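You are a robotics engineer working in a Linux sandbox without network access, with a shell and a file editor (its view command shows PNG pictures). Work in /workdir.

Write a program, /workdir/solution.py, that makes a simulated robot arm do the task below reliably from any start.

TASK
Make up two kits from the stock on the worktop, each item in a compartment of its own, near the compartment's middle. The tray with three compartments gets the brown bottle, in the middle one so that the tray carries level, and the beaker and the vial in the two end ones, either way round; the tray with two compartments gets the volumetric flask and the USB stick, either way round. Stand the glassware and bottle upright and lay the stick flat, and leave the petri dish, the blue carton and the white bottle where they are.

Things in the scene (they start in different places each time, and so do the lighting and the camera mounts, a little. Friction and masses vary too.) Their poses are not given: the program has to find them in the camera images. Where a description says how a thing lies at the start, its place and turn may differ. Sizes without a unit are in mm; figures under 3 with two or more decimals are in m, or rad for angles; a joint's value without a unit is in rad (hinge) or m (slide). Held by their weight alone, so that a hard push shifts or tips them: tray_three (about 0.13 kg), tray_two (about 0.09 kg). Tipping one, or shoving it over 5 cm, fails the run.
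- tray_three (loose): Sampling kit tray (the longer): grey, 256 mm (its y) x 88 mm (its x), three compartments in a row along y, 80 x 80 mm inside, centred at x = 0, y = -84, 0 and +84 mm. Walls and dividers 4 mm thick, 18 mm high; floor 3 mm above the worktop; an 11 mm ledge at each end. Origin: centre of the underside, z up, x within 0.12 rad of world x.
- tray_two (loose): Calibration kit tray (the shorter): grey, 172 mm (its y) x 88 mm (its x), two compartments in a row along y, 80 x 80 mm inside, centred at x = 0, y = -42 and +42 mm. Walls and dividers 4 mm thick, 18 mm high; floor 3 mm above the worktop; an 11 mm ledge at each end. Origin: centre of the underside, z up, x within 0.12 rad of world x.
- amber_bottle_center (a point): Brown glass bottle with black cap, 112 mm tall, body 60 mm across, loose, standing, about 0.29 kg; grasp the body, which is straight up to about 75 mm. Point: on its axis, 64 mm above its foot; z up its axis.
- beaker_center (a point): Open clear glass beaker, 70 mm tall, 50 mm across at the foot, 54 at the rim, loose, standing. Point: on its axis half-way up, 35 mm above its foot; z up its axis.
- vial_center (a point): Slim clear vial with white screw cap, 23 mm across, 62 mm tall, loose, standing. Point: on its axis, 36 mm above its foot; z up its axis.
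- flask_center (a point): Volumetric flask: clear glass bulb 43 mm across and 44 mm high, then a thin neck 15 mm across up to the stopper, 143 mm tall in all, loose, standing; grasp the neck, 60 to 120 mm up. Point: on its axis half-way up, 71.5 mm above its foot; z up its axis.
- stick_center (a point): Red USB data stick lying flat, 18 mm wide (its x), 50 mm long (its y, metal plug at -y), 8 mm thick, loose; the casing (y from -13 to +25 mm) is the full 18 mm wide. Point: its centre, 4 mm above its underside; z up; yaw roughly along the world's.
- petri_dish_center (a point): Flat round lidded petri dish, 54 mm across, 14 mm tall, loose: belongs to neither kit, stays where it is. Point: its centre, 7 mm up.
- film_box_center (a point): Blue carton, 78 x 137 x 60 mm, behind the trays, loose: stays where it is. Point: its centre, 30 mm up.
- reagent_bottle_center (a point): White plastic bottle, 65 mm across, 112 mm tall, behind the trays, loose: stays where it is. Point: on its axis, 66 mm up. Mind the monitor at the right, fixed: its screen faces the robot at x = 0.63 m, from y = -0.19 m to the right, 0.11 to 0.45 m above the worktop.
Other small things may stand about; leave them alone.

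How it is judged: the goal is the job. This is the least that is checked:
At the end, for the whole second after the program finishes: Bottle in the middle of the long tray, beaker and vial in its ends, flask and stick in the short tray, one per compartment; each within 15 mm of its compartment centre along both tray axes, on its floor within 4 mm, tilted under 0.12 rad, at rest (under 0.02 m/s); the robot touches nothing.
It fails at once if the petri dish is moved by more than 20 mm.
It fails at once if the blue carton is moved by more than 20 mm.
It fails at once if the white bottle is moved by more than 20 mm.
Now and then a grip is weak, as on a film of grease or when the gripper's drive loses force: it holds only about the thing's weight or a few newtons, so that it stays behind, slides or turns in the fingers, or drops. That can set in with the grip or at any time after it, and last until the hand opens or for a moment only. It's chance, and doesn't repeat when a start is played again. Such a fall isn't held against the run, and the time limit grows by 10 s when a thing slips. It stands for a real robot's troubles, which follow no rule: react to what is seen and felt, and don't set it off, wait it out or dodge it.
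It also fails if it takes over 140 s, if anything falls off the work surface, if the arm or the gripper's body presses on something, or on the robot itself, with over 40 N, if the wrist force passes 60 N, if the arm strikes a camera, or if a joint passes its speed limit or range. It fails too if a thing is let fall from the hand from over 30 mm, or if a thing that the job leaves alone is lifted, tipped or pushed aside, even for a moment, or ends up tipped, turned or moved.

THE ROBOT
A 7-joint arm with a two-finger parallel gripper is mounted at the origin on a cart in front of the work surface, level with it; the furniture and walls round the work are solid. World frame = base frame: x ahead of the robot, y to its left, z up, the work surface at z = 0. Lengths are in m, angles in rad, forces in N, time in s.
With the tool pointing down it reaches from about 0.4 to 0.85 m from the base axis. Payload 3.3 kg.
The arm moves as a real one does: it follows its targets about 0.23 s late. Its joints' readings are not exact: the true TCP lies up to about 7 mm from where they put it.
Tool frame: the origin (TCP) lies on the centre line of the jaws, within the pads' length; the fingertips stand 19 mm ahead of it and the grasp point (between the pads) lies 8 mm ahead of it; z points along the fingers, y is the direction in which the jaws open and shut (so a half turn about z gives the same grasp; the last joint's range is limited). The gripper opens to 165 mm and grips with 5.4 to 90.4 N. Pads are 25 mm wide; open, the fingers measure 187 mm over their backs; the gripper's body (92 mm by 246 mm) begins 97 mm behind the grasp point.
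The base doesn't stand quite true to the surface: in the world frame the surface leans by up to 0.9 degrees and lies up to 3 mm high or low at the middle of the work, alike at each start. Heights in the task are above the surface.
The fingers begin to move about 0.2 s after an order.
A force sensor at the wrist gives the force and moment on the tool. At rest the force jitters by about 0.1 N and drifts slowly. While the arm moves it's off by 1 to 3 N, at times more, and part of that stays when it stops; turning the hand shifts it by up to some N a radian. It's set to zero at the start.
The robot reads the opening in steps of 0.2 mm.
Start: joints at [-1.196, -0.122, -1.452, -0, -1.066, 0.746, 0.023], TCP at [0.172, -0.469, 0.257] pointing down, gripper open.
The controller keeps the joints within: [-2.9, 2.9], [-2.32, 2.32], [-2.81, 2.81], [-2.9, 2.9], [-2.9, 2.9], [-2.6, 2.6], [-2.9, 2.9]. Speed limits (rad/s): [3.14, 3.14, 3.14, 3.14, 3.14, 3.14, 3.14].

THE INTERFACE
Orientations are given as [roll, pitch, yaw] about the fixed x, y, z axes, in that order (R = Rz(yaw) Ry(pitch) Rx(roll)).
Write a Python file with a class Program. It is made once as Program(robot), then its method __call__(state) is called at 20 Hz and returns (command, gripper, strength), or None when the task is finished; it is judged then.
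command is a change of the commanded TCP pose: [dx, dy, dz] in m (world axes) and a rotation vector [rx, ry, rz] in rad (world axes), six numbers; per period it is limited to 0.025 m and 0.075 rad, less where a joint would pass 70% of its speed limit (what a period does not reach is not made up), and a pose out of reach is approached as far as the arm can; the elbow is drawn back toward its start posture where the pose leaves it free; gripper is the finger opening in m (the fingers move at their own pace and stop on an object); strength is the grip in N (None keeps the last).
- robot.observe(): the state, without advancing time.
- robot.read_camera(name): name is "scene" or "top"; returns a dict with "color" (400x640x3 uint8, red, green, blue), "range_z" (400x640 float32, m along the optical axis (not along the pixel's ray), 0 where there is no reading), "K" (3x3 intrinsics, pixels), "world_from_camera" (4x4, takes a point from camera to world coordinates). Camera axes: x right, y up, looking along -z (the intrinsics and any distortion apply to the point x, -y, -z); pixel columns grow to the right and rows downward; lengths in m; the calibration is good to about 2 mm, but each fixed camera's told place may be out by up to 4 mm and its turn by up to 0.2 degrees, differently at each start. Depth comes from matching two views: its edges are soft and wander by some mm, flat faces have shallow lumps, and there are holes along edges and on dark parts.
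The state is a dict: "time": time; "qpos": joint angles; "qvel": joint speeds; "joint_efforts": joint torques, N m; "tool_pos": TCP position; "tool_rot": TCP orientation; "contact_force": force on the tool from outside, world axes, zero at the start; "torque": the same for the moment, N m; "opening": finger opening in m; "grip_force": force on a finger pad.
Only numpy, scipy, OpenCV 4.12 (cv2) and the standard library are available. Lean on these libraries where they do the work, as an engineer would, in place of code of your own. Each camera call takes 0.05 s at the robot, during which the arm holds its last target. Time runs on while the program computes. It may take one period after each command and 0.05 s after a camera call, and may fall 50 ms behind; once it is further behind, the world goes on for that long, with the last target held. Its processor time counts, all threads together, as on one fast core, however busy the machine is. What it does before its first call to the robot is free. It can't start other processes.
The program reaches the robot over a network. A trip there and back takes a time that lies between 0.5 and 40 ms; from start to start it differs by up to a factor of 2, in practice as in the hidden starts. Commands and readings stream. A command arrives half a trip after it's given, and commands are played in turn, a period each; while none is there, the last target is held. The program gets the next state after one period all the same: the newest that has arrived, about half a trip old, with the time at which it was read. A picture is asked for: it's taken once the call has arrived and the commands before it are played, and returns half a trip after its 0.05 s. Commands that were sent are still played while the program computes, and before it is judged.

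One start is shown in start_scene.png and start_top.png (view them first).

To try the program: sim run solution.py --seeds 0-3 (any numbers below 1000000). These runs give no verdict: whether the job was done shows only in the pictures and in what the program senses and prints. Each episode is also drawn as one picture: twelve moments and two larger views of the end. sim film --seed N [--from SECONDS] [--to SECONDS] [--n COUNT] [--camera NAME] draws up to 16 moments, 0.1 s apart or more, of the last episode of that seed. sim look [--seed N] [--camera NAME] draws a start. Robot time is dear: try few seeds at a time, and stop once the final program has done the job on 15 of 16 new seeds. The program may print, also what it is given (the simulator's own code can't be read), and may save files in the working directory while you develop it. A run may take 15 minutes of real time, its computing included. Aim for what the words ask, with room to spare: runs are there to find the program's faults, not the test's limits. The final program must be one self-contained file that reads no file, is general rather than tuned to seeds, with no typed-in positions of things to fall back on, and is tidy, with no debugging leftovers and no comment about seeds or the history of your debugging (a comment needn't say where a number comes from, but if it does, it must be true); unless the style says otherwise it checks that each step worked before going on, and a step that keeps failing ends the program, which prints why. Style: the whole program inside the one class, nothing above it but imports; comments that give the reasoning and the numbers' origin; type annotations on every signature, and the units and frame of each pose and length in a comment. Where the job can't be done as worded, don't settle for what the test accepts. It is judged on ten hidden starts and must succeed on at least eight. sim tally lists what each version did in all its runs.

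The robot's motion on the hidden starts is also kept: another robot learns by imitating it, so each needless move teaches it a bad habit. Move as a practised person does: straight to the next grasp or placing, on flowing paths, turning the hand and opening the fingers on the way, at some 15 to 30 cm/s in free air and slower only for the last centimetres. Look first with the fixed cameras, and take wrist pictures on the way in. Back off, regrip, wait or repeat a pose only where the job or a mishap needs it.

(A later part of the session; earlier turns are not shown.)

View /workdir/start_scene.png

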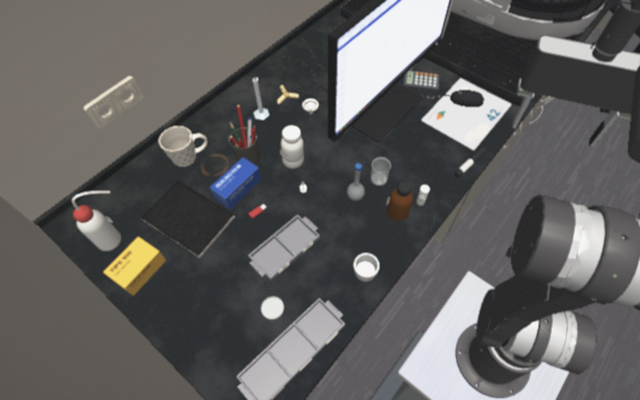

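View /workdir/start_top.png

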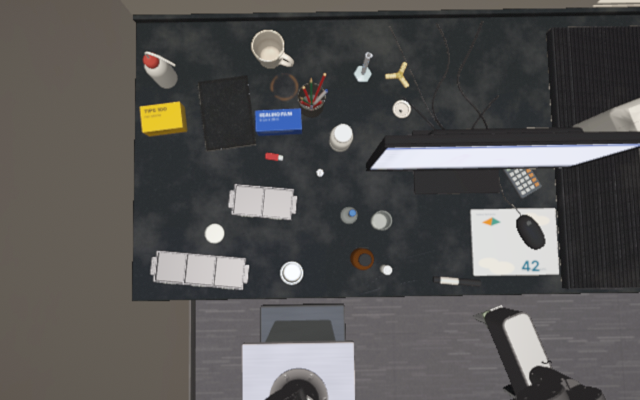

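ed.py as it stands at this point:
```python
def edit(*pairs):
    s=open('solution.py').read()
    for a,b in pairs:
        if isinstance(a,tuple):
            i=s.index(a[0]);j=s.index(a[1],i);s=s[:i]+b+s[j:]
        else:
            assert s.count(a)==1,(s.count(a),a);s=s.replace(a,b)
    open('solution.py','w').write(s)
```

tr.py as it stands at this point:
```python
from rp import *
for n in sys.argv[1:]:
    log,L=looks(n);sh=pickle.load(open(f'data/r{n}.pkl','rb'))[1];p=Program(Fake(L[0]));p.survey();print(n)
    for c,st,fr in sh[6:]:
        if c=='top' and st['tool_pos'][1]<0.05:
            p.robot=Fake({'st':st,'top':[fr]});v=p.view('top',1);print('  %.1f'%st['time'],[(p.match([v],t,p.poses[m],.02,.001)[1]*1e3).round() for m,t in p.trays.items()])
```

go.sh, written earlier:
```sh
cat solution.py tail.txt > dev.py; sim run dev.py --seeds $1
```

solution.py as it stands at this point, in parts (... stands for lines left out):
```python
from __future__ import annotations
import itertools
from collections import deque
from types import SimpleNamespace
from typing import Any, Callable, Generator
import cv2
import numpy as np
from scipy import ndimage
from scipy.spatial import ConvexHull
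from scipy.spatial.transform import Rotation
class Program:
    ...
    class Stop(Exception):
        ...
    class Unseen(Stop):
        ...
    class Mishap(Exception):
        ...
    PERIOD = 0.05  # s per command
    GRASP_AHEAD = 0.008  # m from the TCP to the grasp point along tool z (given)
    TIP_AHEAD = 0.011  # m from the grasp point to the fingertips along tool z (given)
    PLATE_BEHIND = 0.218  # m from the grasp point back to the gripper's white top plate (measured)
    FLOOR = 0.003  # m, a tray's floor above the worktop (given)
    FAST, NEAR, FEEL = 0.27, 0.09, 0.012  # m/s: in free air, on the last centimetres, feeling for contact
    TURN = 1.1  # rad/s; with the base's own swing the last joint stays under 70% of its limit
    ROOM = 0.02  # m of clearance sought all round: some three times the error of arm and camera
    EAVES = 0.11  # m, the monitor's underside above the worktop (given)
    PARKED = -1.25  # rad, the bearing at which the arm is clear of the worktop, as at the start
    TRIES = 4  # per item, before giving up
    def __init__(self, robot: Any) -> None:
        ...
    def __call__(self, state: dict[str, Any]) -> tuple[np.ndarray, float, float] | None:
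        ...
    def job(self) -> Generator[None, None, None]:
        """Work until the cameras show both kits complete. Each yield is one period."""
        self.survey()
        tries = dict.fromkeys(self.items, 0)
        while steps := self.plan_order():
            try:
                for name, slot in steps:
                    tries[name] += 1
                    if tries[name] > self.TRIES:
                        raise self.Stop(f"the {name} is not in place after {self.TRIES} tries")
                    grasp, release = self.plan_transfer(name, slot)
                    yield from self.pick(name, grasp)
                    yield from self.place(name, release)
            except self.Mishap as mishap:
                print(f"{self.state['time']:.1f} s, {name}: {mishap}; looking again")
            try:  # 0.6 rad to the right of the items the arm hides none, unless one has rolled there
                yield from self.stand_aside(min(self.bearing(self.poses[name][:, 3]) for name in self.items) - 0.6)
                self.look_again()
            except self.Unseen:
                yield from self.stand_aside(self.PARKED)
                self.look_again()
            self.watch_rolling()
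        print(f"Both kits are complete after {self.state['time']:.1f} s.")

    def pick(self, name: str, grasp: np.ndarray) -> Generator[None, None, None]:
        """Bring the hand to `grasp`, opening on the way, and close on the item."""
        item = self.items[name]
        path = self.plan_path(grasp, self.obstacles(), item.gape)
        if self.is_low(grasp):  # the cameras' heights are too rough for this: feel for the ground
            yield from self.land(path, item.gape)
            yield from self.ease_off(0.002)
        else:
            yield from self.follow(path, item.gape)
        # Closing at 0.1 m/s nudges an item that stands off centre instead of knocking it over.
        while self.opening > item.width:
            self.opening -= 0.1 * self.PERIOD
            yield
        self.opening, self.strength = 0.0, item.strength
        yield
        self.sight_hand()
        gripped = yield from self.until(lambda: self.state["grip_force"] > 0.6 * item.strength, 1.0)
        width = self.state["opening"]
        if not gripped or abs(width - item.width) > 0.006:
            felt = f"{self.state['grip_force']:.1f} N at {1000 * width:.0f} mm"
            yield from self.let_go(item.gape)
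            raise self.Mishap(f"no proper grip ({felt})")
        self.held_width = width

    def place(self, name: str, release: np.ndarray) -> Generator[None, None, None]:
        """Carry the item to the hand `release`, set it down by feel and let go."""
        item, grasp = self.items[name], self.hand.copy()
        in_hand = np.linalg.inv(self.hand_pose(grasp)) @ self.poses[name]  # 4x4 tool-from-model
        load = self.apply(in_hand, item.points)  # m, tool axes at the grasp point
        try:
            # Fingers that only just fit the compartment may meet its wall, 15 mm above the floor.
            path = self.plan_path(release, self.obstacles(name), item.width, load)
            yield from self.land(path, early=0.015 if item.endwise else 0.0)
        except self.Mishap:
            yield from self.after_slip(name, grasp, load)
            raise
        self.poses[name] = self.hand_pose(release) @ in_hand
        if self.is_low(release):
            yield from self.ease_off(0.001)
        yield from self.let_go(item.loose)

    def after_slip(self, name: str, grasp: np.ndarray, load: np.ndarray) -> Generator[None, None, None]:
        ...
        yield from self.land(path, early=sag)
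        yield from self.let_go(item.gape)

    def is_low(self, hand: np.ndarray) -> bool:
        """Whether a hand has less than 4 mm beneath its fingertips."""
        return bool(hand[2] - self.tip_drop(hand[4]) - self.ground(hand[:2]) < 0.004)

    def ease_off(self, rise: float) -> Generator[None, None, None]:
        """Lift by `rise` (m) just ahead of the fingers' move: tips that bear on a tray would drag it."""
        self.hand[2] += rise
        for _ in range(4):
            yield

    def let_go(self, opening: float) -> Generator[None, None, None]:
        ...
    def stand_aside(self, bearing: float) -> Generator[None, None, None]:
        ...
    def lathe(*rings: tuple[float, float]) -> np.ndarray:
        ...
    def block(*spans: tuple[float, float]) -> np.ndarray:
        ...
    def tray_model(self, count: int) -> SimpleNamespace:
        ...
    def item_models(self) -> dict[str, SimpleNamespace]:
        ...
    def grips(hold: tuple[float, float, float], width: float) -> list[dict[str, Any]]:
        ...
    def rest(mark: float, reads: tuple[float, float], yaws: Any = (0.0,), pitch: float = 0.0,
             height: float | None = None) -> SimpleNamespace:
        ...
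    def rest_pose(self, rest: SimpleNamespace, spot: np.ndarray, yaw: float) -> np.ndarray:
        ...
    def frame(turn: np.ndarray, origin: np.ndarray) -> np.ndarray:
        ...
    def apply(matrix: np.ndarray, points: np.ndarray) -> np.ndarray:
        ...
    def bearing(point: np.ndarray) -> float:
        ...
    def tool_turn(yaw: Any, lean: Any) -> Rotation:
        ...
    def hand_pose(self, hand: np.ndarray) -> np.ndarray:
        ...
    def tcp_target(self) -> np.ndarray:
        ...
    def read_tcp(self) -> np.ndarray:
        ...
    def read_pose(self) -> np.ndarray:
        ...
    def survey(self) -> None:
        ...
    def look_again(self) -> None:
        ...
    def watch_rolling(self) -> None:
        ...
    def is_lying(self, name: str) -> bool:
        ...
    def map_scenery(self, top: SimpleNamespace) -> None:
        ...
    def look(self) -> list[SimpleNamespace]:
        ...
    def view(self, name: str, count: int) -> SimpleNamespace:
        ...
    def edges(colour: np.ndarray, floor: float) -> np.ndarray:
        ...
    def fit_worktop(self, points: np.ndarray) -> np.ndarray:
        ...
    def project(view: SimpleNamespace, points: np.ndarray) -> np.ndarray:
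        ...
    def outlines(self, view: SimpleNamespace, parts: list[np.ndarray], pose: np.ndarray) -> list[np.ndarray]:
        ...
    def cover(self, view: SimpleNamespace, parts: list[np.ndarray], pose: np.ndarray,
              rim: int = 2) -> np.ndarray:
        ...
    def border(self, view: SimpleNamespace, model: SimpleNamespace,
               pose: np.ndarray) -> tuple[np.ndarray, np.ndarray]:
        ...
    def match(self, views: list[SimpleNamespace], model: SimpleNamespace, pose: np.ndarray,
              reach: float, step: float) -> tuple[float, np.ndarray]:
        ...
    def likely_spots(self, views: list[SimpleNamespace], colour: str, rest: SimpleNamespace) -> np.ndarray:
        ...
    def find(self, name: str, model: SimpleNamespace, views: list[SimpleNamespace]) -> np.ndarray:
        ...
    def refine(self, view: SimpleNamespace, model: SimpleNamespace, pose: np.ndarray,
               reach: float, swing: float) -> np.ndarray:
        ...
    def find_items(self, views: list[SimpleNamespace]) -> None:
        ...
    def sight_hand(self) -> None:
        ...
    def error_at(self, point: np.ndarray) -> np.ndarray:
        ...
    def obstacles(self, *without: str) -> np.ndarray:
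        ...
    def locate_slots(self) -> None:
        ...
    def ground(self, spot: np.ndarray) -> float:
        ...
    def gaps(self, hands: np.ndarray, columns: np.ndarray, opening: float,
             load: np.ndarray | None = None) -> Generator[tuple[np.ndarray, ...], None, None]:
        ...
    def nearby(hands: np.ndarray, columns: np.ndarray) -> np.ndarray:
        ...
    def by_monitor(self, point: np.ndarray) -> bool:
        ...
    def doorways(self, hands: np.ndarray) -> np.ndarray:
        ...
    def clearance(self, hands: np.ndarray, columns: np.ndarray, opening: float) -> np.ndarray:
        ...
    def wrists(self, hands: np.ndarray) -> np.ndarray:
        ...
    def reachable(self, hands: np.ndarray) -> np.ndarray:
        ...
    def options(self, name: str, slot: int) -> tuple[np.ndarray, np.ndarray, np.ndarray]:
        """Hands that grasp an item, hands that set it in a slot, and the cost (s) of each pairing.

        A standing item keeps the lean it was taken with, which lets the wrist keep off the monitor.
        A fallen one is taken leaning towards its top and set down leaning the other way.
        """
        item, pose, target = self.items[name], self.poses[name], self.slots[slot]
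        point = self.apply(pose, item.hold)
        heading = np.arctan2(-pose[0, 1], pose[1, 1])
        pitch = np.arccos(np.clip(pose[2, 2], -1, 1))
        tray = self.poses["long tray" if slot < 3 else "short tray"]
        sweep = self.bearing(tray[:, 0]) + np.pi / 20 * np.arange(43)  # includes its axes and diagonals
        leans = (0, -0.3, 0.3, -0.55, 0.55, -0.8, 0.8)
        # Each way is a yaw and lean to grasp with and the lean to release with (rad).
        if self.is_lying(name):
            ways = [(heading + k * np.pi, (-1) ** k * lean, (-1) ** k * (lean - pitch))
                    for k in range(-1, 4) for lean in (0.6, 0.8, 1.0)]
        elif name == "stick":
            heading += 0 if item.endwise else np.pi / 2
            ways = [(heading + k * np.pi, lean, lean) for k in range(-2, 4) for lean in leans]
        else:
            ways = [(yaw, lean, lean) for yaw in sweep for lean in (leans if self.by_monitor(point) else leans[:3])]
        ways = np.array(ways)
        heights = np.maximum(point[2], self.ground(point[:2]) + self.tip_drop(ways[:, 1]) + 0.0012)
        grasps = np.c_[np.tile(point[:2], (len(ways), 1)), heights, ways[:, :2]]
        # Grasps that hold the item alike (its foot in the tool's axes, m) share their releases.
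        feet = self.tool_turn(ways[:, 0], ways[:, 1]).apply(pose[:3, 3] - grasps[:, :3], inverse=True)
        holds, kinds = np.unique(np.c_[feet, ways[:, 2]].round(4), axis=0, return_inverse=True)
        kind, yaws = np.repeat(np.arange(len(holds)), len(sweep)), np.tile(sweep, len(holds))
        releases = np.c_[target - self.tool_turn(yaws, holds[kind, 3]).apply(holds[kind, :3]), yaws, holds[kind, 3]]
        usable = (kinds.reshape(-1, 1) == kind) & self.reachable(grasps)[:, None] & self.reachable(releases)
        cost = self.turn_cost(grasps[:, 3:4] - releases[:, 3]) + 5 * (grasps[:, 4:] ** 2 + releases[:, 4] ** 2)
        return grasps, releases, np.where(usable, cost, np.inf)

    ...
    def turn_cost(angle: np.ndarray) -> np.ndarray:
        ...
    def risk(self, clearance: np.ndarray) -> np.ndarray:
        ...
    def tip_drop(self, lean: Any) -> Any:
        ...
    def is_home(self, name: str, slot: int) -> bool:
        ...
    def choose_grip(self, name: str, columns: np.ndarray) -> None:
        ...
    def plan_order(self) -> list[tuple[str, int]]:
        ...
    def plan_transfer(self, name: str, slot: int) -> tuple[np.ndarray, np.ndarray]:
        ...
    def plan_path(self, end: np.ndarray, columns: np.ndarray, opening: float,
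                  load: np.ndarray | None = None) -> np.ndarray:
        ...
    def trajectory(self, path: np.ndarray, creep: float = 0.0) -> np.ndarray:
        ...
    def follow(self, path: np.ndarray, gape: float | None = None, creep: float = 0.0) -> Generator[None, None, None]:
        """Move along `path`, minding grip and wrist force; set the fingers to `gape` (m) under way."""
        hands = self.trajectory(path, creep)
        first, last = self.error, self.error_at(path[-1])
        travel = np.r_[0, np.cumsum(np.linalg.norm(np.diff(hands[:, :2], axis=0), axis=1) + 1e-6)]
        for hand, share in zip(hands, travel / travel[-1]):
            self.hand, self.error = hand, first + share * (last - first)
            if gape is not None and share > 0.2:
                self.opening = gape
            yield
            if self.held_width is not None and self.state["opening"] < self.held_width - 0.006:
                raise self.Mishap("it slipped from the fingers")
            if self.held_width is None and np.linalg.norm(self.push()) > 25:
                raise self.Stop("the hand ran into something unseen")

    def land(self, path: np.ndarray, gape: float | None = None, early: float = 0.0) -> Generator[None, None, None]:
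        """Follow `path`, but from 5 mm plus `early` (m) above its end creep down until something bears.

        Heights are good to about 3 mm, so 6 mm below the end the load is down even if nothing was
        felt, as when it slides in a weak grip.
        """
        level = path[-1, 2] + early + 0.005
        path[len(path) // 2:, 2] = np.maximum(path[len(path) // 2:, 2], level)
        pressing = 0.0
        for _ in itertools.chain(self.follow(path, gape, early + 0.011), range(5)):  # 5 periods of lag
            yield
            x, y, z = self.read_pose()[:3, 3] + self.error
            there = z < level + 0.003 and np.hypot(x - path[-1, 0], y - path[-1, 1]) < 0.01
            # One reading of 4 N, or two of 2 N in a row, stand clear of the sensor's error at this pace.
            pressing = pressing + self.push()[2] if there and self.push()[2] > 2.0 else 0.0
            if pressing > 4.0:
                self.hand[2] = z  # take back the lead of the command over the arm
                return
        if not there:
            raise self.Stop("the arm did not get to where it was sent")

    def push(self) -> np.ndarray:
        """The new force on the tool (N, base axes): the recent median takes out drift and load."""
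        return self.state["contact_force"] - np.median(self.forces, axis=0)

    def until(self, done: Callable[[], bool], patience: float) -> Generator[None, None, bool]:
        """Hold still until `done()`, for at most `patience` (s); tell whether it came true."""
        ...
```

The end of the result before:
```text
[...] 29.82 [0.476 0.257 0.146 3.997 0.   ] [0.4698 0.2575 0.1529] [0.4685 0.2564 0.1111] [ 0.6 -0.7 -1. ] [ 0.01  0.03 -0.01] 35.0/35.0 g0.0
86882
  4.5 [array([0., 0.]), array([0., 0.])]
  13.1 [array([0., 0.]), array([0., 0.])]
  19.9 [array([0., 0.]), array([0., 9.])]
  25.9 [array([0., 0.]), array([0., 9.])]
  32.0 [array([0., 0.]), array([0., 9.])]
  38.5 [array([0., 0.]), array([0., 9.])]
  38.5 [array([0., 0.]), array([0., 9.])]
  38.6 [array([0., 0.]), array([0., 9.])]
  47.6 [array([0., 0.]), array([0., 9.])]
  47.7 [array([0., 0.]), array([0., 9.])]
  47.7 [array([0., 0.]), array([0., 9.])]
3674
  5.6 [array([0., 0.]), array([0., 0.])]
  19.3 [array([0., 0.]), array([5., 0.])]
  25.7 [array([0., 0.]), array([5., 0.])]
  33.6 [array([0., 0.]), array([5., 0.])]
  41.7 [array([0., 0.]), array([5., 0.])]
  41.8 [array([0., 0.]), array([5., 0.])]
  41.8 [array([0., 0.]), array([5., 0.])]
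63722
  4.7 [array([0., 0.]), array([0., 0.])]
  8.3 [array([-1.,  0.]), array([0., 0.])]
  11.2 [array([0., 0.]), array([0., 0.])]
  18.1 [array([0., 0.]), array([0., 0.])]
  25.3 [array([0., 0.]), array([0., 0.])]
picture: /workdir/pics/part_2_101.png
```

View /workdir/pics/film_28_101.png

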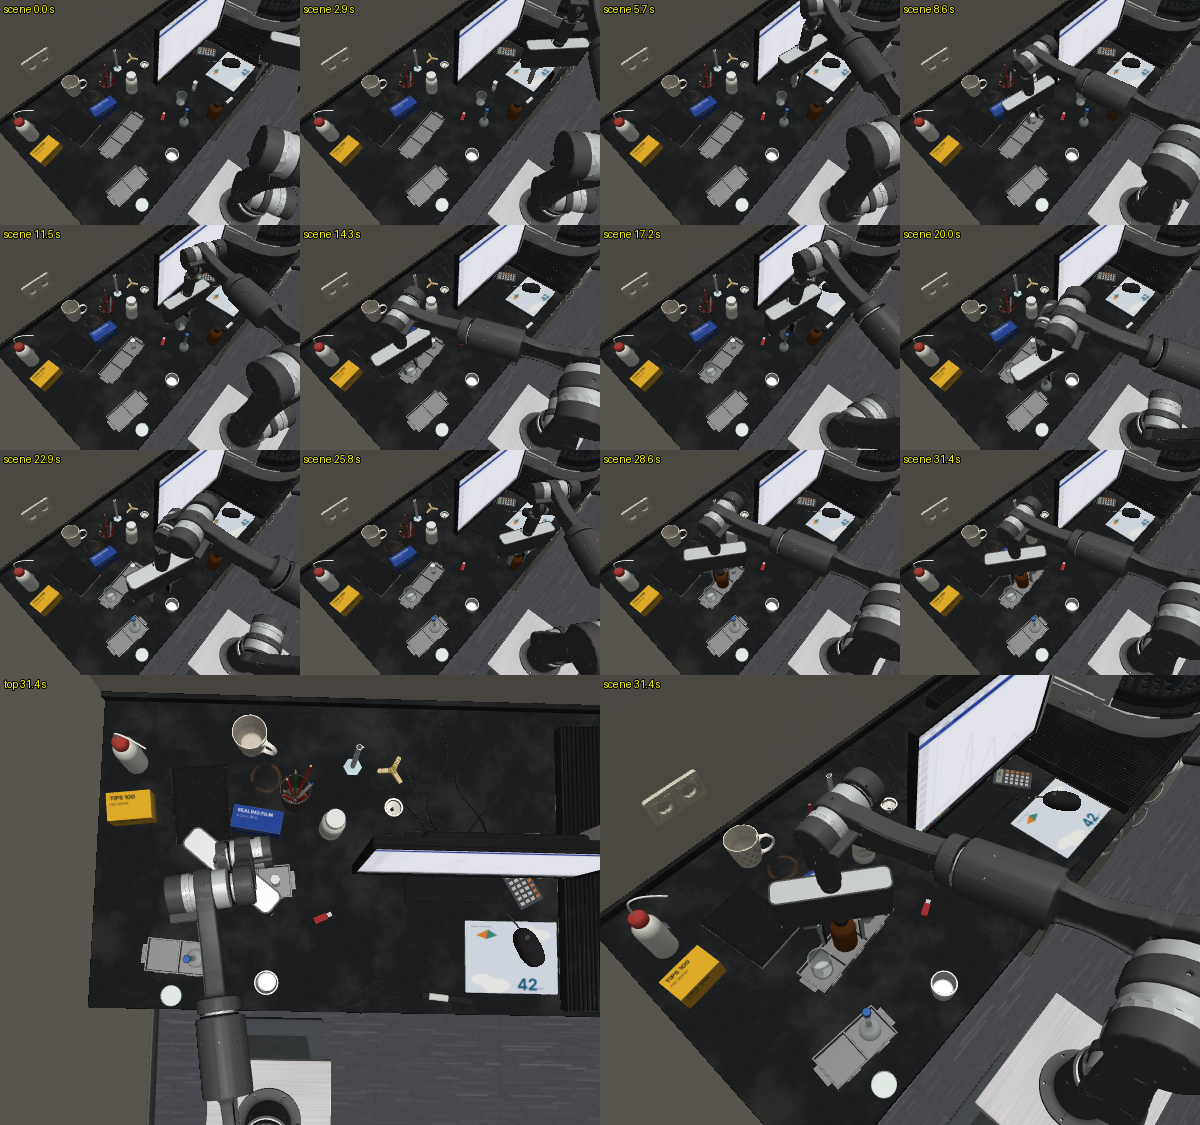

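```bash
cd /workdir; python3 - <<'E'
from ed import edit
edit(
("yield from self.pick(name, grasp)","yield from self.pick(name, grasp, tries[name] > 1)"),
("def pick(self, name: str, grasp: np.ndarray)","def pick(self, name: str, grasp: np.ndarray, retry: bool)"),
("        if self.is_low(grasp):  # the cameras' heights are too rough for this: feel for the ground\n",
"""        # Heights by sight are good to about 2 mm, which does for the 8 mm casing of the stick. For its
        # thin plug, or when a try has failed, the fingertips feel for the ground.
        if self.is_low(grasp) and (retry or item.endwise):
"""),
("self.ease_off(0.002)","self.ease_off()"),("self.ease_off(0.001)","self.ease_off()"),
("def ease_off(self, rise: float)","def ease_off(self)"),("Lift by `rise` (m) just","Lift by 3 mm just"),("self.hand[2] += rise","self.hand[2] += 0.003"),
("self.tip_drop(ways[:, 1]) + 0.0012","self.tip_drop(ways[:, 1]) + 0.0018"),
("np.linalg.norm(self.push()) > 25","np.linalg.norm(self.state[\"contact_force\"]) > 30"),
(("        pressing = 0.0\n","        if not there:"),'''        pressing, slid, last = 0.0, False, self.hand
        for _ in itertools.chain(self.follow(path, gape, early + 0.011), range(5)):  # 5 periods of lag
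            # An item that has slid may hang up to 30 mm lower: take that stretch at 25 mm/s.
            slid = slid or self.grip_gave()
            wary = slid and self.hand[2] < level + 0.03
            count = max(1, int(np.ceil((last[2] - self.hand[2]) / (0.025 * self.PERIOD)))) if wary else 1
            for last in np.linspace(last, self.hand, count + 1)[1:]:
                self.hand = last.copy()
                yield
                x, y, z = self.read_pose()[:3, 3] + self.error
                there = z < level + 0.045 and np.hypot(x - path[-1, 0], y - path[-1, 1]) < 0.012
                # The sensor errs by up to 3 N as the arm brakes and by under 2 N as it creeps. Contact
                # is two readings in a row above that, or one twice as large.
                limit = 2.0 if z < level + 0.003 else 4.0
                pressing = pressing + self.push()[2] if there and self.push()[2] > limit else 0.0
                if pressing > 2 * limit:
                    self.hand[2] = z  # take back the lead of the command over the arm
                    return
'''),
("    def push(self)",'''    def grip_gave(self) -> bool:
        """Whether the grip on a carried item has lost half its force or closed by 0.7 mm."""
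        return self.held_width is not None and (self.state["grip_force"] < self.strength / 2
                                                or self.state["opening"] < self.held_width - 0.0007)

    def push(self)'''),
)
E
sh go.sh 101-102 | grep -v sight; python3 tr.py 86882 | tail -1; cat solution.py
```

```text
seed 101: ran (3.05 s, 1.25 s of it while the program computed)
  peaks (forces smoothed over 0.04 s; joint_speed as a share of its limit): {'wrist_N': 0.19, 'joint_speed': 0.0}
  printed:
    Traceback (most recent call last):
      File "/workdir/dev.py", line 956, in __call__
        try: r=super().__call__(st)
               ~~~~~~~~~~~~~~~~^^^^
      File "/workdir/dev.py", line 80, in __call__
        next(self.script)
        ~~~~^^^^^^^^^^^^^
      File "/workdir/dev.py", line 105, in job
        yield from self.pick(name, grasp, tries[name] > 1)
                   ~~~~~~~~~^^^^^^^^^^^^^^^^^^^^^^^^^^^^^^
    TypeError: Program.pick() takes 3 positional arguments but 4 were given
    
    bottle 0 [-279.4 -302.5]; flask 0 [-197.4 -165. ]; stick 0 [ -91.7 -129.7]; beaker 0 [-103.9 -260.5]; vial 0 [-106.4 -376. ]; file 63722
seed 102: ran (2.95 s, 1.18 s of it while the program computed)
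  peaks (forces smoothed over 0.04 s; joint_speed as a share of its limit): {'wrist_N': 0.19, 'joint_speed': 0.0}
  printed:
    Traceback (most recent call last):
      File "/workdir/dev.py", line 956, in __call__
        try: r=super().__call__(st)
               ~~~~~~~~~~~~~~~~^^^^
      File "/workdir/dev.py", line 80, in __call__
        next(self.script)
        ~~~~^^^^^^^^^^^^^
      File "/workdir/dev.py", line 105, in job
        yield from self.pick(name, grasp, tries[name] > 1)
                   ~~~~~~~~~^^^^^^^^^^^^^^^^^^^^^^^^^^^^^^
    TypeError: Program.pick() takes 3 positional arguments but 4 were given
    
    bottle 0 [-208.5 -382.5]; flask 0 [ -87.5 -137. ]; stick 0 [-164.6 -310.7]; beaker 0 [-178.5 -200. ]; vial 3 [  19.2 -128.7]; file 86882
seed 101 drawn, picture: /workdir/pics/film_30_101.png
seed 102 drawn, picture: /workdir/pics/film_30_102.png
2 run
86882
from __future__ import annotations

import itertools
from collections import deque
from types import SimpleNamespace
from typing import Any, Callable, Generator

import cv2
import numpy as np
from scipy import ndimage
from scipy.spatial import ConvexHull
from scipy.spatial.transform import Rotation


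class Program:
    """Makes up the two kits: look, plan the order, pick and place, look again, mend what is amiss.

    Lengths are in m, angles in rad, forces in N, times in s. Frames:
      base   the robot's world frame, in which it reports and is commanded;
      work   the world as the top camera sees it, levelled so that the worktop is z = 0. All
             places are in this frame unless a comment says otherwise;
      model  a thing's own frame: origin in the middle of its underside, z up its axis.
    A "pose" is a 4x4 work-from-model matrix. A "hand" is [x, y, z, yaw, lean]: the grasp point in
    the work frame, the heading of the tool's x axis, and how far the gripper leans towards that
    heading. Leaning turns it about the jaws' axis, so the pads stay upright. "Columns" are obstacle
    points [x, y, z] in the work frame, each taken as solid from there down to the worktop.
    """

    class Stop(Exception):
        """The job cannot go on; the message says why."""

    class Unseen(Stop):
        """A tray or an item is not to be found in the pictures."""

    class Mishap(Exception):
        """A step went wrong in a way that a fresh look and another try may mend."""

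    PERIOD = 0.05  # s per command
    GRASP_AHEAD = 0.008  # m from the TCP to the grasp point along tool z (given)
    TIP_AHEAD = 0.011  # m from the grasp point to the fingertips along tool z (given)
    PLATE_BEHIND = 0.218  # m from the grasp point back to the gripper's white top plate (measured)
    FLOOR = 0.003  # m, a tray's floor above the worktop (given)
    FAST, NEAR, FEEL = 0.27, 0.09, 0.012  # m/s: in free air, on the last centimetres, feeling for contact
    TURN = 1.1  # rad/s; with the base's own swing the last joint stays under 70% of its limit
    ROOM = 0.02  # m of clearance sought all round: some three times the error of arm and camera
    EAVES = 0.11  # m, the monitor's underside above the worktop (given)
    PARKED = -1.25  # rad, the bearing at which the arm is clear of the worktop, as at the start
    TRIES = 4  # per item, before giving up

    def __init__(self, robot: Any) -> None:
        self.robot = robot
        self.trays = {"long tray": self.tray_model(3), "short tray": self.tray_model(2)}
        self.items = self.item_models()
        self.poses: dict[str, np.ndarray] = {}  # last known pose of each tray and item
        self.slots = np.empty((0, 3))  # floor centres, m, work: the long tray's three, then the other two
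        self.cameras: dict[str, np.ndarray] = {}  # 4x4 work-from-camera
        self.base_from_work = np.eye(4)
        self.scenery = np.empty((0, 3))  # columns of all that is to be left alone
        self.monitor = np.empty((0, 3))  # those of them that outline the monitor
        self.backdrops: dict[str, np.ndarray] = {}  # each camera's first picture, the items painted out
        self.sightings: list[np.ndarray] = []  # [x, y of the hand; x, y, z seen minus read], m, work
        self.state: dict[str, Any] = {}
        self.hand = np.zeros(5)  # the hand last asked for
        self.error = np.zeros(3)  # the seen-minus-read correction in use, m, work
        self.sent = np.eye(4)  # the TCP pose last commanded, 4x4 base-from-tool
        self.opening, self.strength = 0.165, 10.0  # m, N: the standing order to the gripper
        self.held_width: float | None = None  # m, the opening at which the carried item was gripped
        self.forces: deque[np.ndarray] = deque(maxlen=24)  # N, base axes: the latest wrist readings
        self.script = self.job()

    def __call__(self, state: dict[str, Any]) -> tuple[np.ndarray, float, float] | None:
        """Run the script for one period and command the step to the hand that it asks for."""
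        self.state = state
        self.forces.append(state["contact_force"])
        if len(self.forces) == 1:
            # On its first real command the arm settles by 3 mm. A token step has that happen during
            # the survey, after which the reported pose is the commanded one.
            return np.r_[0, 0, 1e-4, 0, 0, 0], self.opening, self.strength
        try:
            next(self.script)
        except StopIteration:
            return None
        except self.Stop as reason:
            print(f"Stopped: {reason}")
            return None
        target = self.tcp_target()
        turn = Rotation.from_matrix(target[:3, :3] @ self.sent[:3, :3].T).as_rotvec()
        command = np.r_[target[:3, 3] - self.sent[:3, 3], turn]  # m and rad, base axes
        self.sent = target
        return command, self.opening, self.strength

    # ------------------------------------------------------------------ the job

    def job(self) -> Generator[None, None, None]:
        """Work until the cameras show both kits complete. Each yield is one period."""
        self.survey()
        tries = dict.fromkeys(self.items, 0)
        while steps := self.plan_order():
            try:
                for name, slot in steps:
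                    tries[name] += 1
                    if tries[name] > self.TRIES:
                        raise self.Stop(f"the {name} is not in place after {self.TRIES} tries")
                    grasp, release = self.plan_transfer(name, slot)
                    yield from self.pick(name, grasp, tries[name] > 1)
                    yield from self.place(name, release)
            except self.Mishap as mishap:
                print(f"{self.state['time']:.1f} s, {name}: {mishap}; looking again")
            try:  # 0.6 rad to the right of the items the arm hides none, unless one has rolled there
                yield from self.stand_aside(min(self.bearing(self.poses[name][:, 3]) for name in self.items) - 0.6)
                self.look_again()
            except self.Unseen:
                yield from self.stand_aside(self.PARKED)
                self.look_again()
            self.watch_rolling()
        print(f"Both kits are complete after {self.state['time']:.1f} s.")

    def pick(self, name: str, grasp: np.ndarray, retry: bool) -> Generator[None, None, None]:
        """Bring the hand to `grasp`, opening on the way, and close on the item."""
        item = self.items[name]
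        path = self.plan_path(grasp, self.obstacles(), item.gape)
        # Heights by sight are good to about 2 mm, which does for the 8 mm casing of the stick. For its
        # thin plug, or when a try has failed, the fingertips feel for the ground.
        if self.is_low(grasp) and (retry or item.endwise):
            yield from self.land(path, item.gape)
            yield from self.ease_off()
        else:
            yield from self.follow(path, item.gape)
        # Closing at 0.1 m/s nudges an item that stands off centre instead of knocking it over.
        while self.opening > item.width:
            self.opening -= 0.1 * self.PERIOD
            yield
        self.opening, self.strength = 0.0, item.strength
        yield
        self.sight_hand()
        gripped = yield from self.until(lambda: self.state["grip_force"] > 0.6 * item.strength, 1.0)
        width = self.state["opening"]
        if not gripped or abs(width - item.width) > 0.006:
            felt = f"{self.state['grip_force']:.1f} N at {1000 * width:.0f} mm"
            yield from self.let_go(item.gape)
            raise self.Mishap(f"no proper grip ({felt})")
        self.held_width = width

    def place(self, name: str, release: np.ndarray) -> Generator[None, None, None]:
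        """Carry the item to the hand `release`, set it down by feel and let go."""
        item, grasp = self.items[name], self.hand.copy()
        in_hand = np.linalg.inv(self.hand_pose(grasp)) @ self.poses[name]  # 4x4 tool-from-model
        load = self.apply(in_hand, item.points)  # m, tool axes at the grasp point
        try:
            # Fingers that only just fit the compartment may meet its wall, 15 mm above the floor.
            path = self.plan_path(release, self.obstacles(name), item.width, load)
            yield from self.land(path, early=0.015 if item.endwise else 0.0)
        except self.Mishap:
            yield from self.after_slip(name, grasp, load)
            raise
        self.poses[name] = self.hand_pose(release) @ in_hand
        if self.is_low(release):
            yield from self.ease_off()
        yield from self.let_go(item.loose)

    def after_slip(self, name: str, grasp: np.ndarray, load: np.ndarray) -> Generator[None, None, None]:
        """Get the hand empty after an item (`load`, m in the tool's axes) slipped from the hand `grasp`.

        The fingers either shut on nothing or catch it higher up, as the bottle by its cap. It then
        hangs too loosely for a compartment, and goes back to the free spot that it came from.
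        """
        item = self.items[name]
        if (yield from self.until(lambda: self.state["opening"] < 0.006, 0.5)):
            self.poses[name][:2, 3] = self.read_pose()[:2, 3]
            self.held_width = None
            return
        sag = item.points[:, 2].max() - item.hold[2] + self.TIP_AHEAD  # m, the most that it can have slid
        self.held_width = 0.0  # should it drop on the way back, the next look will show where
        path = self.plan_path(grasp, self.obstacles(name), item.width, np.vstack([load, load + (0, 0, sag)]))
        yield from self.land(path, early=sag)
        yield from self.let_go(item.gape)

    def is_low(self, hand: np.ndarray) -> bool:
        """Whether a hand has less than 4 mm beneath its fingertips."""
        return bool(hand[2] - self.tip_drop(hand[4]) - self.ground(hand[:2]) < 0.004)

    def ease_off(self) -> Generator[None, None, None]:
        """Lift by 3 mm just ahead of the fingers' move: tips that bear on a tray would drag it."""
        self.hand[2] += 0.003
        for _ in range(4):
            yield

    def let_go(self, opening: float) -> Generator[None, None, None]:
        """Open to `opening` (m). The arm lags enough to be sent off once the fingers are moving."""
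        before = self.state["opening"]
        self.held_width, self.opening = None, max(opening, before + 0.01)
        if not (yield from self.until(lambda: self.state["opening"] > before + 0.002, 2.0)):
            raise self.Stop("the gripper does not open")
        self.sight_hand()

    def stand_aside(self, bearing: float) -> Generator[None, None, None]:
        """Withdraw the hand, above all the items, to `bearing` (rad, work frame) and come to rest."""
        bearing = max(bearing, self.PARKED)
        goal = np.r_[0.4 * np.cos(bearing), 0.4 * np.sin(bearing), 0.19, self.hand[3], 0.0]
        goal[3] += self.bearing(goal) - self.bearing(self.hand)
        yield from self.follow(self.plan_path(goal, self.obstacles(), self.opening))
        yield from self.until(lambda: np.abs(self.state["qvel"]).max() < 0.05, 0.6)

    # ------------------------------------------------------------------ shapes and frames

    @staticmethod
    def lathe(*rings: tuple[float, float]) -> np.ndarray:
        """Points (m, model frame) of a convex round part, from rings of (height, radius) in mm."""
        turn = np.linspace(0, 2 * np.pi, 20, endpoint=False)
        return np.array([(r * np.cos(a), r * np.sin(a), z) for z, r in rings for a in turn]) / 1000

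    @staticmethod
    def block(*spans: tuple[float, float]) -> np.ndarray:
        """Corners (m, model frame) of a box, from its x, y and z spans in mm."""
        return np.array(list(itertools.product(*spans))) / 1000

    def tray_model(self, count: int) -> SimpleNamespace:
        """A tray of `count` compartments: convex parts, wall tops, slot centres (m, model frame)."""
        half = 42 * count + 2  # mm; all is given but the ledges' width and height, read off pictures
        parts = [self.block((-44, 44), (-half, half), (0, 18)),
                 self.block((-25, 25), (-half - 11, half + 11), (15, 18))]
        walls = [(x, y, 18) for x in (-42, 42) for y in range(2 - half, half, 12)]
        walls += [(x, y, 18) for x in range(-30, 31, 12) for y in range(2 - half, half, 84)]
        slots = [(0, 0.084 * (k - (count - 1) / 2), self.FLOOR) for k in range(count)]
        rest = self.rest(0.018, (-0.01, 0.03), np.linspace(-0.15, 0.15, 7))
        return SimpleNamespace(parts=parts, points=np.array(walls) / 1000, slots=np.array(slots),
                               colour="grey", plain=True, rests=[rest])

    def item_models(self) -> dict[str, SimpleNamespace]:
        """The five items, the most distinctive first so that they can't be taken for later ones.

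        Main sizes are given; shoulders, bulb, caps and stopper were fitted to the pictures. Standing
        items are held above their middle, so that they hang upright. `strength` (N) carries several
        times the weight, yet lets an item that meets the floor early slide in the pads.
        """
        around = np.linspace(-np.pi, np.pi, 32, endpoint=False)
< truncated lines 273-756 >
...diagonals
        leans = (0, -0.3, 0.3, -0.55, 0.55, -0.8, 0.8)
        # Each way is a yaw and lean to grasp with and the lean to release with (rad).
        if self.is_lying(name):
            ways = [(heading + k * np.pi, (-1) ** k * lean, (-1) ** k * (lean - pitch))
                    for k in range(-1, 4) for lean in (0.6, 0.8, 1.0)]
        elif name == "stick":
            heading += 0 if item.endwise else np.pi / 2
            ways = [(heading + k * np.pi, lean, lean) for k in range(-2, 4) for lean in leans]
        else:
            ways = [(yaw, lean, lean) for yaw in sweep for lean in (leans if self.by_monitor(point) else leans[:3])]
        ways = np.array(ways)
        heights = np.maximum(point[2], self.ground(point[:2]) + self.tip_drop(ways[:, 1]) + 0.0018)
        grasps = np.c_[np.tile(point[:2], (len(ways), 1)), heights, ways[:, :2]]
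        # Grasps that hold the item alike (its foot in the tool's axes, m) share their releases.
        feet = self.tool_turn(ways[:, 0], ways[:, 1]).apply(pose[:3, 3] - grasps[:, :3], inverse=True)
        holds, kinds = np.unique(np.c_[feet, ways[:, 2]].round(4), axis=0, return_inverse=True)
        kind, yaws = np.repeat(np.arange(len(holds)), len(sweep)), np.tile(sweep, len(holds))
        releases = np.c_[target - self.tool_turn(yaws, holds[kind, 3]).apply(holds[kind, :3]), yaws, holds[kind, 3]]
        usable = (kinds.reshape(-1, 1) == kind) & self.reachable(grasps)[:, None] & self.reachable(releases)
        cost = self.turn_cost(grasps[:, 3:4] - releases[:, 3]) + 5 * (grasps[:, 4:] ** 2 + releases[:, 4] ** 2)
        return grasps, releases, np.where(usable, cost, np.inf)

    @staticmethod
    def turn_cost(angle: np.ndarray) -> np.ndarray:
        """The cost (s) of turning by `angle` (rad): small turns hide in the travel, big ones don't."""
        return 0.25 * angle ** 2

    def risk(self, clearance: np.ndarray) -> np.ndarray:
        """The cost (s) of a tight spot (m): half the room sought weighs like a 3 s detour."""
        return 12 * (1 - clearance / self.ROOM) ** 2 + 100 * (clearance < 0.002) + 1000 * (clearance < 0)

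    def tip_drop(self, lean: Any) -> Any:
        """How far (m) the lowest corner of the 25 mm pads lies below the grasp point at `lean` (rad)."""
        return self.TIP_AHEAD * np.cos(lean) + 0.0125 * np.abs(np.sin(lean))

    def is_home(self, name: str, slot: int) -> bool:
        """Whether an item stands in a slot: 11 mm leaves 4 of the 15 allowed for the camera's error."""
        pose, tray = self.poses[name], self.poses["long tray" if slot < 3 else "short tray"]
        offset = (pose[:3, 3] - self.slots[slot]) @ tray[:3, :2]
        return not self.is_lying(name) and bool(np.abs(offset).max() < 0.011)

    def choose_grip(self, name: str, columns: np.ndarray) -> None:
        """Give an item the first of its grips that leaves 8 mm to the columns, or else the roomiest."""
        item, rooms = self.items[name], []
        for grip in item.grips:
            vars(item).update(grip)
            grasps = self.options(name, 0)[0]
            usual = self.reachable(grasps) & ((np.abs(grasps[:, 4]) < 0.6) | self.is_lying(name))
            rooms.append(self.clearance(grasps, columns, item.gape)[usual].max(initial=-1))
            if rooms[-1] > 0.008:
                return
        vars(item).update(item.grips[np.argmax(rooms)])

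    def plan_order(self) -> list[tuple[str, int]]:
        """The (item, slot) steps still to do, in the order and layout with most room and least travel.

        The order matters because the gripper's body, when it holds a low item, comes down below the
        tops of the flask and the bottle, in the stock as in the trays.
        """
        layouts = [{"bottle": 1, "beaker": end, "vial": 2 - end, "flask": side, "stick": 7 - side}
                   for end in (0, 2) for side in (3, 4)]
        to_do = [[name for name, slot in layout.items() if not self.is_home(name, slot)] for layout in layouts]
        names = min(to_do, key=len)
        layouts = [layout for layout, left in zip(layouts, to_do) if left == names]
        slots, fixed = self.slots, self.obstacles(*names)
        for name in names:
            self.choose_grip(name, fixed)
        moves = sorted({(name, layout[name]) for layout in layouts for name in names})
        shapes = {(name, slot): self.items[name].points + slots[slot] for name, slot in moves}
        shapes |= {(name, None): self.apply(self.poses[name], self.items[name].points) for name in names}
        costs = {}  # s, by step and by where the other items are then (None: where they are now)
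        for name, slot in moves:
            grasps, releases, pairing = self.options(name, slot)
            gape, loose = self.items[name].gape, self.items[name].loose
            room = {key: np.r_[self.clearance(grasps, columns, gape), self.clearance(releases, columns, loose)]
                    for key, columns in (shapes | {(None, None): fixed}).items() if key[0] != name}
            for others in itertools.product(*([key for key in shapes if key[0] == other] for other in names if other != name)):
                risk = self.risk(np.min([room[key] for key in (*others, (None, None))], axis=0))
                blocked = any(np.abs(shapes[key][:, :2] - slots[slot, :2]).max(1).min() < 0.035 for key in others)
                costs[name, slot, others] = (pairing + risk[:len(grasps), None] + risk[len(grasps):]).min() + 1000 * blocked
        plans = []
        for layout, order in itertools.product(layouts, itertools.permutations(names)):
            total, at = 0.0, self.hand[:3]
            for done, name in enumerate(order):
                others = tuple((other, layout[other] if other in order[:done] else None) for other in names if other != name)
                stock, slot = self.poses[name][:3, 3], slots[layout[name]]
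                total += costs[name, layout[name], others] + (np.linalg.norm(stock - at) + np.linalg.norm(slot - stock)) / self.FAST
                total += 5 * done * self.is_lying(name)  # take it before it rolls again
                at = slot
            plans.append((total, [(name, layout[name]) for name in order]))
        return min(plans)[1]

    def plan_transfer(self, name: str, slot: int) -> tuple[np.ndarray, np.ndarray]:
        """The hands at which to grasp and release an item: with room to spare and little turning."""
        grasps, releases, pairing = self.options(name, slot)
        columns = self.obstacles(name)
        at_grasp = self.clearance(grasps, columns, self.items[name].gape)
        at_release = self.clearance(releases, columns, self.items[name].loose)
        cost = pairing + self.risk(at_release) + (self.risk(at_grasp) + self.turn_cost(grasps[:, 3] - self.hand[3]))[:, None]
        grasp, release = np.unravel_index(cost.argmin(), cost.shape)
        if np.isinf(cost.min()) or min(at_grasp[grasp], at_release[release]) < 0:
            raise self.Stop(f"there is no room for the hand to move the {name}")
        return grasps[grasp], releases[release]

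    def plan_path(self, end: np.ndarray, columns: np.ndarray, opening: float,
                  load: np.ndarray | None = None) -> np.ndarray:
        """Hands from here to the hand `end`: up, over in as low an arch as clears all, and down.

        The straight way comes first; where monitor or wall are in it, the way bows towards the
        robot and the hand turns earlier or later.
        """
        start, goal = (self.doorways(hand[None])[0] for hand in (self.hand, end))
        along = np.linspace(0, 1, 41)
        # The ends were checked when they were chosen, so the margin grows from nothing there.
        margin = np.minimum(self.ROOM, 0.15 * np.minimum(along, 1 - along))[:, None]
        best = (np.inf, None)
        for bow, timing in itertools.product((0, 0.04, 0.08, 0.13, 0.2), ((0, 1), (0, 0.6), (0.4, 1), (0.3, 0.7))):
            hands = start + np.outer(along, goal - start)
            hands[:, 0] -= 4 * bow * along * (1 - along)
            hands[:, 3:] = start[3:] + np.outer(np.interp(along, timing, (0, 1)), (goal - start)[3:])
            radius = np.hypot(hands[:, 0], hands[:, 1])  # the arm works down to 0.33 m (tried)
            hands[:, :2] *= np.maximum(1, min(0.33, radius[0], radius[-1]) / radius)[:, None]
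            below = self.tip_drop(hands[:, 4])
            if load is not None:
                below = -(self.tool_turn(0.0, hands[:, 4]).as_matrix()[:, 2] @ load.T).min(1)
            hands[:, 2] = below
            lift = np.zeros(len(hands))
            for beside, above, _ in self.gaps(hands, self.nearby(hands, columns), max(opening, self.opening), load):
                lift = np.maximum(lift, np.where(beside < margin, -above, 0).max(1, initial=0))
            # Blending and the arm's lag cut the corners: be 25 mm higher, from 30 mm before to after.
            travel = np.linalg.norm(hands[:, None, :2] - hands[:, :2], axis=2)
            lift = np.where(travel < 0.03, lift, 0.015).max(1)
            hands[:, 2] = np.maximum(below + lift + 0.025, np.linspace(start[2], goal[2], len(hands)))
            # Higher than one item over another means over the monitor or the wall.
            if hands[:, 2].max() < 0.32 and np.hypot(*self.wrists(hands)[:, :2].T).min() > 0.27:
                break
        else:
            raise self.Stop("there is no free way for the hand")
        profile = np.vstack([np.c_[along, hands[:, 2]], (0, -1), (1, -1)])
        arch = np.sort(ConvexHull(profile).vertices)[:-2]
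        hands[:, 2] = np.interp(along, *profile[arch].T)
        unseat = self.hand + (0, 0, 0.008 * np.any(start != self.hand), 0, 0)  # so as not to drag a load
        return np.vstack([self.hand, unseat, np.linspace(start, hands[0], 8), hands,
                          np.linspace(hands[-1], goal, 8), end])

    # ------------------------------------------------------------------ moving and feeling

    def trajectory(self, path: np.ndarray, creep: float = 0.0) -> np.ndarray:
        """One hand per period along `path`, and then `creep` (m) further down at the feeling pace."""
        gone = np.r_[0, np.linalg.norm(np.diff(path[:, :3], axis=0), axis=1).cumsum()]  # m
        to_an_end = np.minimum(2 * gone[:-1], gone[-1] - gone[1:])  # leaving needs less care than arriving
        speeds = np.r_[np.interp(to_an_end, (0.015, 0.08), (self.NEAR, self.FAST)), self.FEEL]
        path = np.vstack([path, path[-1] - (0, 0, creep, 0, 0)])
        legs = np.diff(path, axis=0)
        turning = self.TURN / (1 + path[1:, 4] ** 2)  # rad/s; a leaning hand swings the whole arm round
        spans = np.maximum(np.linalg.norm(legs[:, :3], axis=1) / speeds, np.linalg.norm(legs[:, 3:], axis=1) / turning)
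        times = np.r_[0, np.cumsum(spans + 1e-6)]
        ticks = np.arange(-2, times[-1] / self.PERIOD + 4) * self.PERIOD
        hands = np.column_stack([np.interp(ticks, times, values) for values in path.T])
        # A running mean over 0.35 s rounds the corners and ramps the speed, at about 1 m/s^2.
        hands = ndimage.uniform_filter1d(hands, 7, axis=0, mode="nearest")
        # Beyond its dead time the arm trails by about 0.09 s (measured); leading takes out half of that.
        return hands + np.gradient(hands, axis=0)

    def follow(self, path: np.ndarray, gape: float | None = None, creep: float = 0.0) -> Generator[None, None, None]:
        """Move along `path`, minding grip and wrist force; set the fingers to `gape` (m) under way."""
        hands = self.trajectory(path, creep)
        first, last = self.error, self.error_at(path[-1])
        travel = np.r_[0, np.cumsum(np.linalg.norm(np.diff(hands[:, :2], axis=0), axis=1) + 1e-6)]
        for hand, share in zip(hands, travel / travel[-1]):
            self.hand, self.error = hand, first + share * (last - first)
            if gape is not None and share > 0.2:
                self.opening = gape
            yield
            if self.held_width is not None and self.state["opening"] < self.held_width - 0.006:
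                raise self.Mishap("it slipped from the fingers")
            if self.held_width is None and np.linalg.norm(self.state["contact_force"]) > 30:
                raise self.Stop("the hand ran into something unseen")

    def land(self, path: np.ndarray, gape: float | None = None, early: float = 0.0) -> Generator[None, None, None]:
        """Follow `path`, but from 5 mm plus `early` (m) above its end creep down until something bears.

        Heights are good to about 3 mm, so 6 mm below the end the load is down even if nothing was
        felt, as when it slides in a weak grip.
        """
        level = path[-1, 2] + early + 0.005
        path[len(path) // 2:, 2] = np.maximum(path[len(path) // 2:, 2], level)
        pressing, slid, last = 0.0, False, self.hand
        for _ in itertools.chain(self.follow(path, gape, early + 0.011), range(5)):  # 5 periods of lag
            # An item that has slid may hang up to 30 mm lower: take that stretch at 25 mm/s.
            slid = slid or self.grip_gave()
            wary = slid and self.hand[2] < level + 0.03
            count = max(1, int(np.ceil((last[2] - self.hand[2]) / (0.025 * self.PERIOD)))) if wary else 1
            for last in np.linspace(last, self.hand, count + 1)[1:]:
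                self.hand = last.copy()
                yield
                x, y, z = self.read_pose()[:3, 3] + self.error
                there = z < level + 0.045 and np.hypot(x - path[-1, 0], y - path[-1, 1]) < 0.012
                # The sensor errs by up to 3 N as the arm brakes and by under 2 N as it creeps. Contact
                # is two readings in a row above that, or one twice as large.
                limit = 2.0 if z < level + 0.003 else 4.0
                pressing = pressing + self.push()[2] if there and self.push()[2] > limit else 0.0
                if pressing > 2 * limit:
                    self.hand[2] = z  # take back the lead of the command over the arm
                    return
        if not there:
            raise self.Stop("the arm did not get to where it was sent")

    def grip_gave(self) -> bool:
        """Whether the grip on a carried item has lost half its force or closed by 0.7 mm."""
        return self.held_width is not None and (self.state["grip_force"] < self.strength / 2
                                                or self.state["opening"] < self.held_width - 0.0007)

    def push(self) -> np.ndarray:
        """The new force on the tool (N, base axes): the recent median takes out drift and load."""
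        return self.state["contact_force"] - np.median(self.forces, axis=0)

    def until(self, done: Callable[[], bool], patience: float) -> Generator[None, None, bool]:
        """Hold still until `done()`, for at most `patience` (s); tell whether it came true."""
        deadline = self.state["time"] + patience
        while not done() and self.state["time"] < deadline:
            yield
        return done()
```

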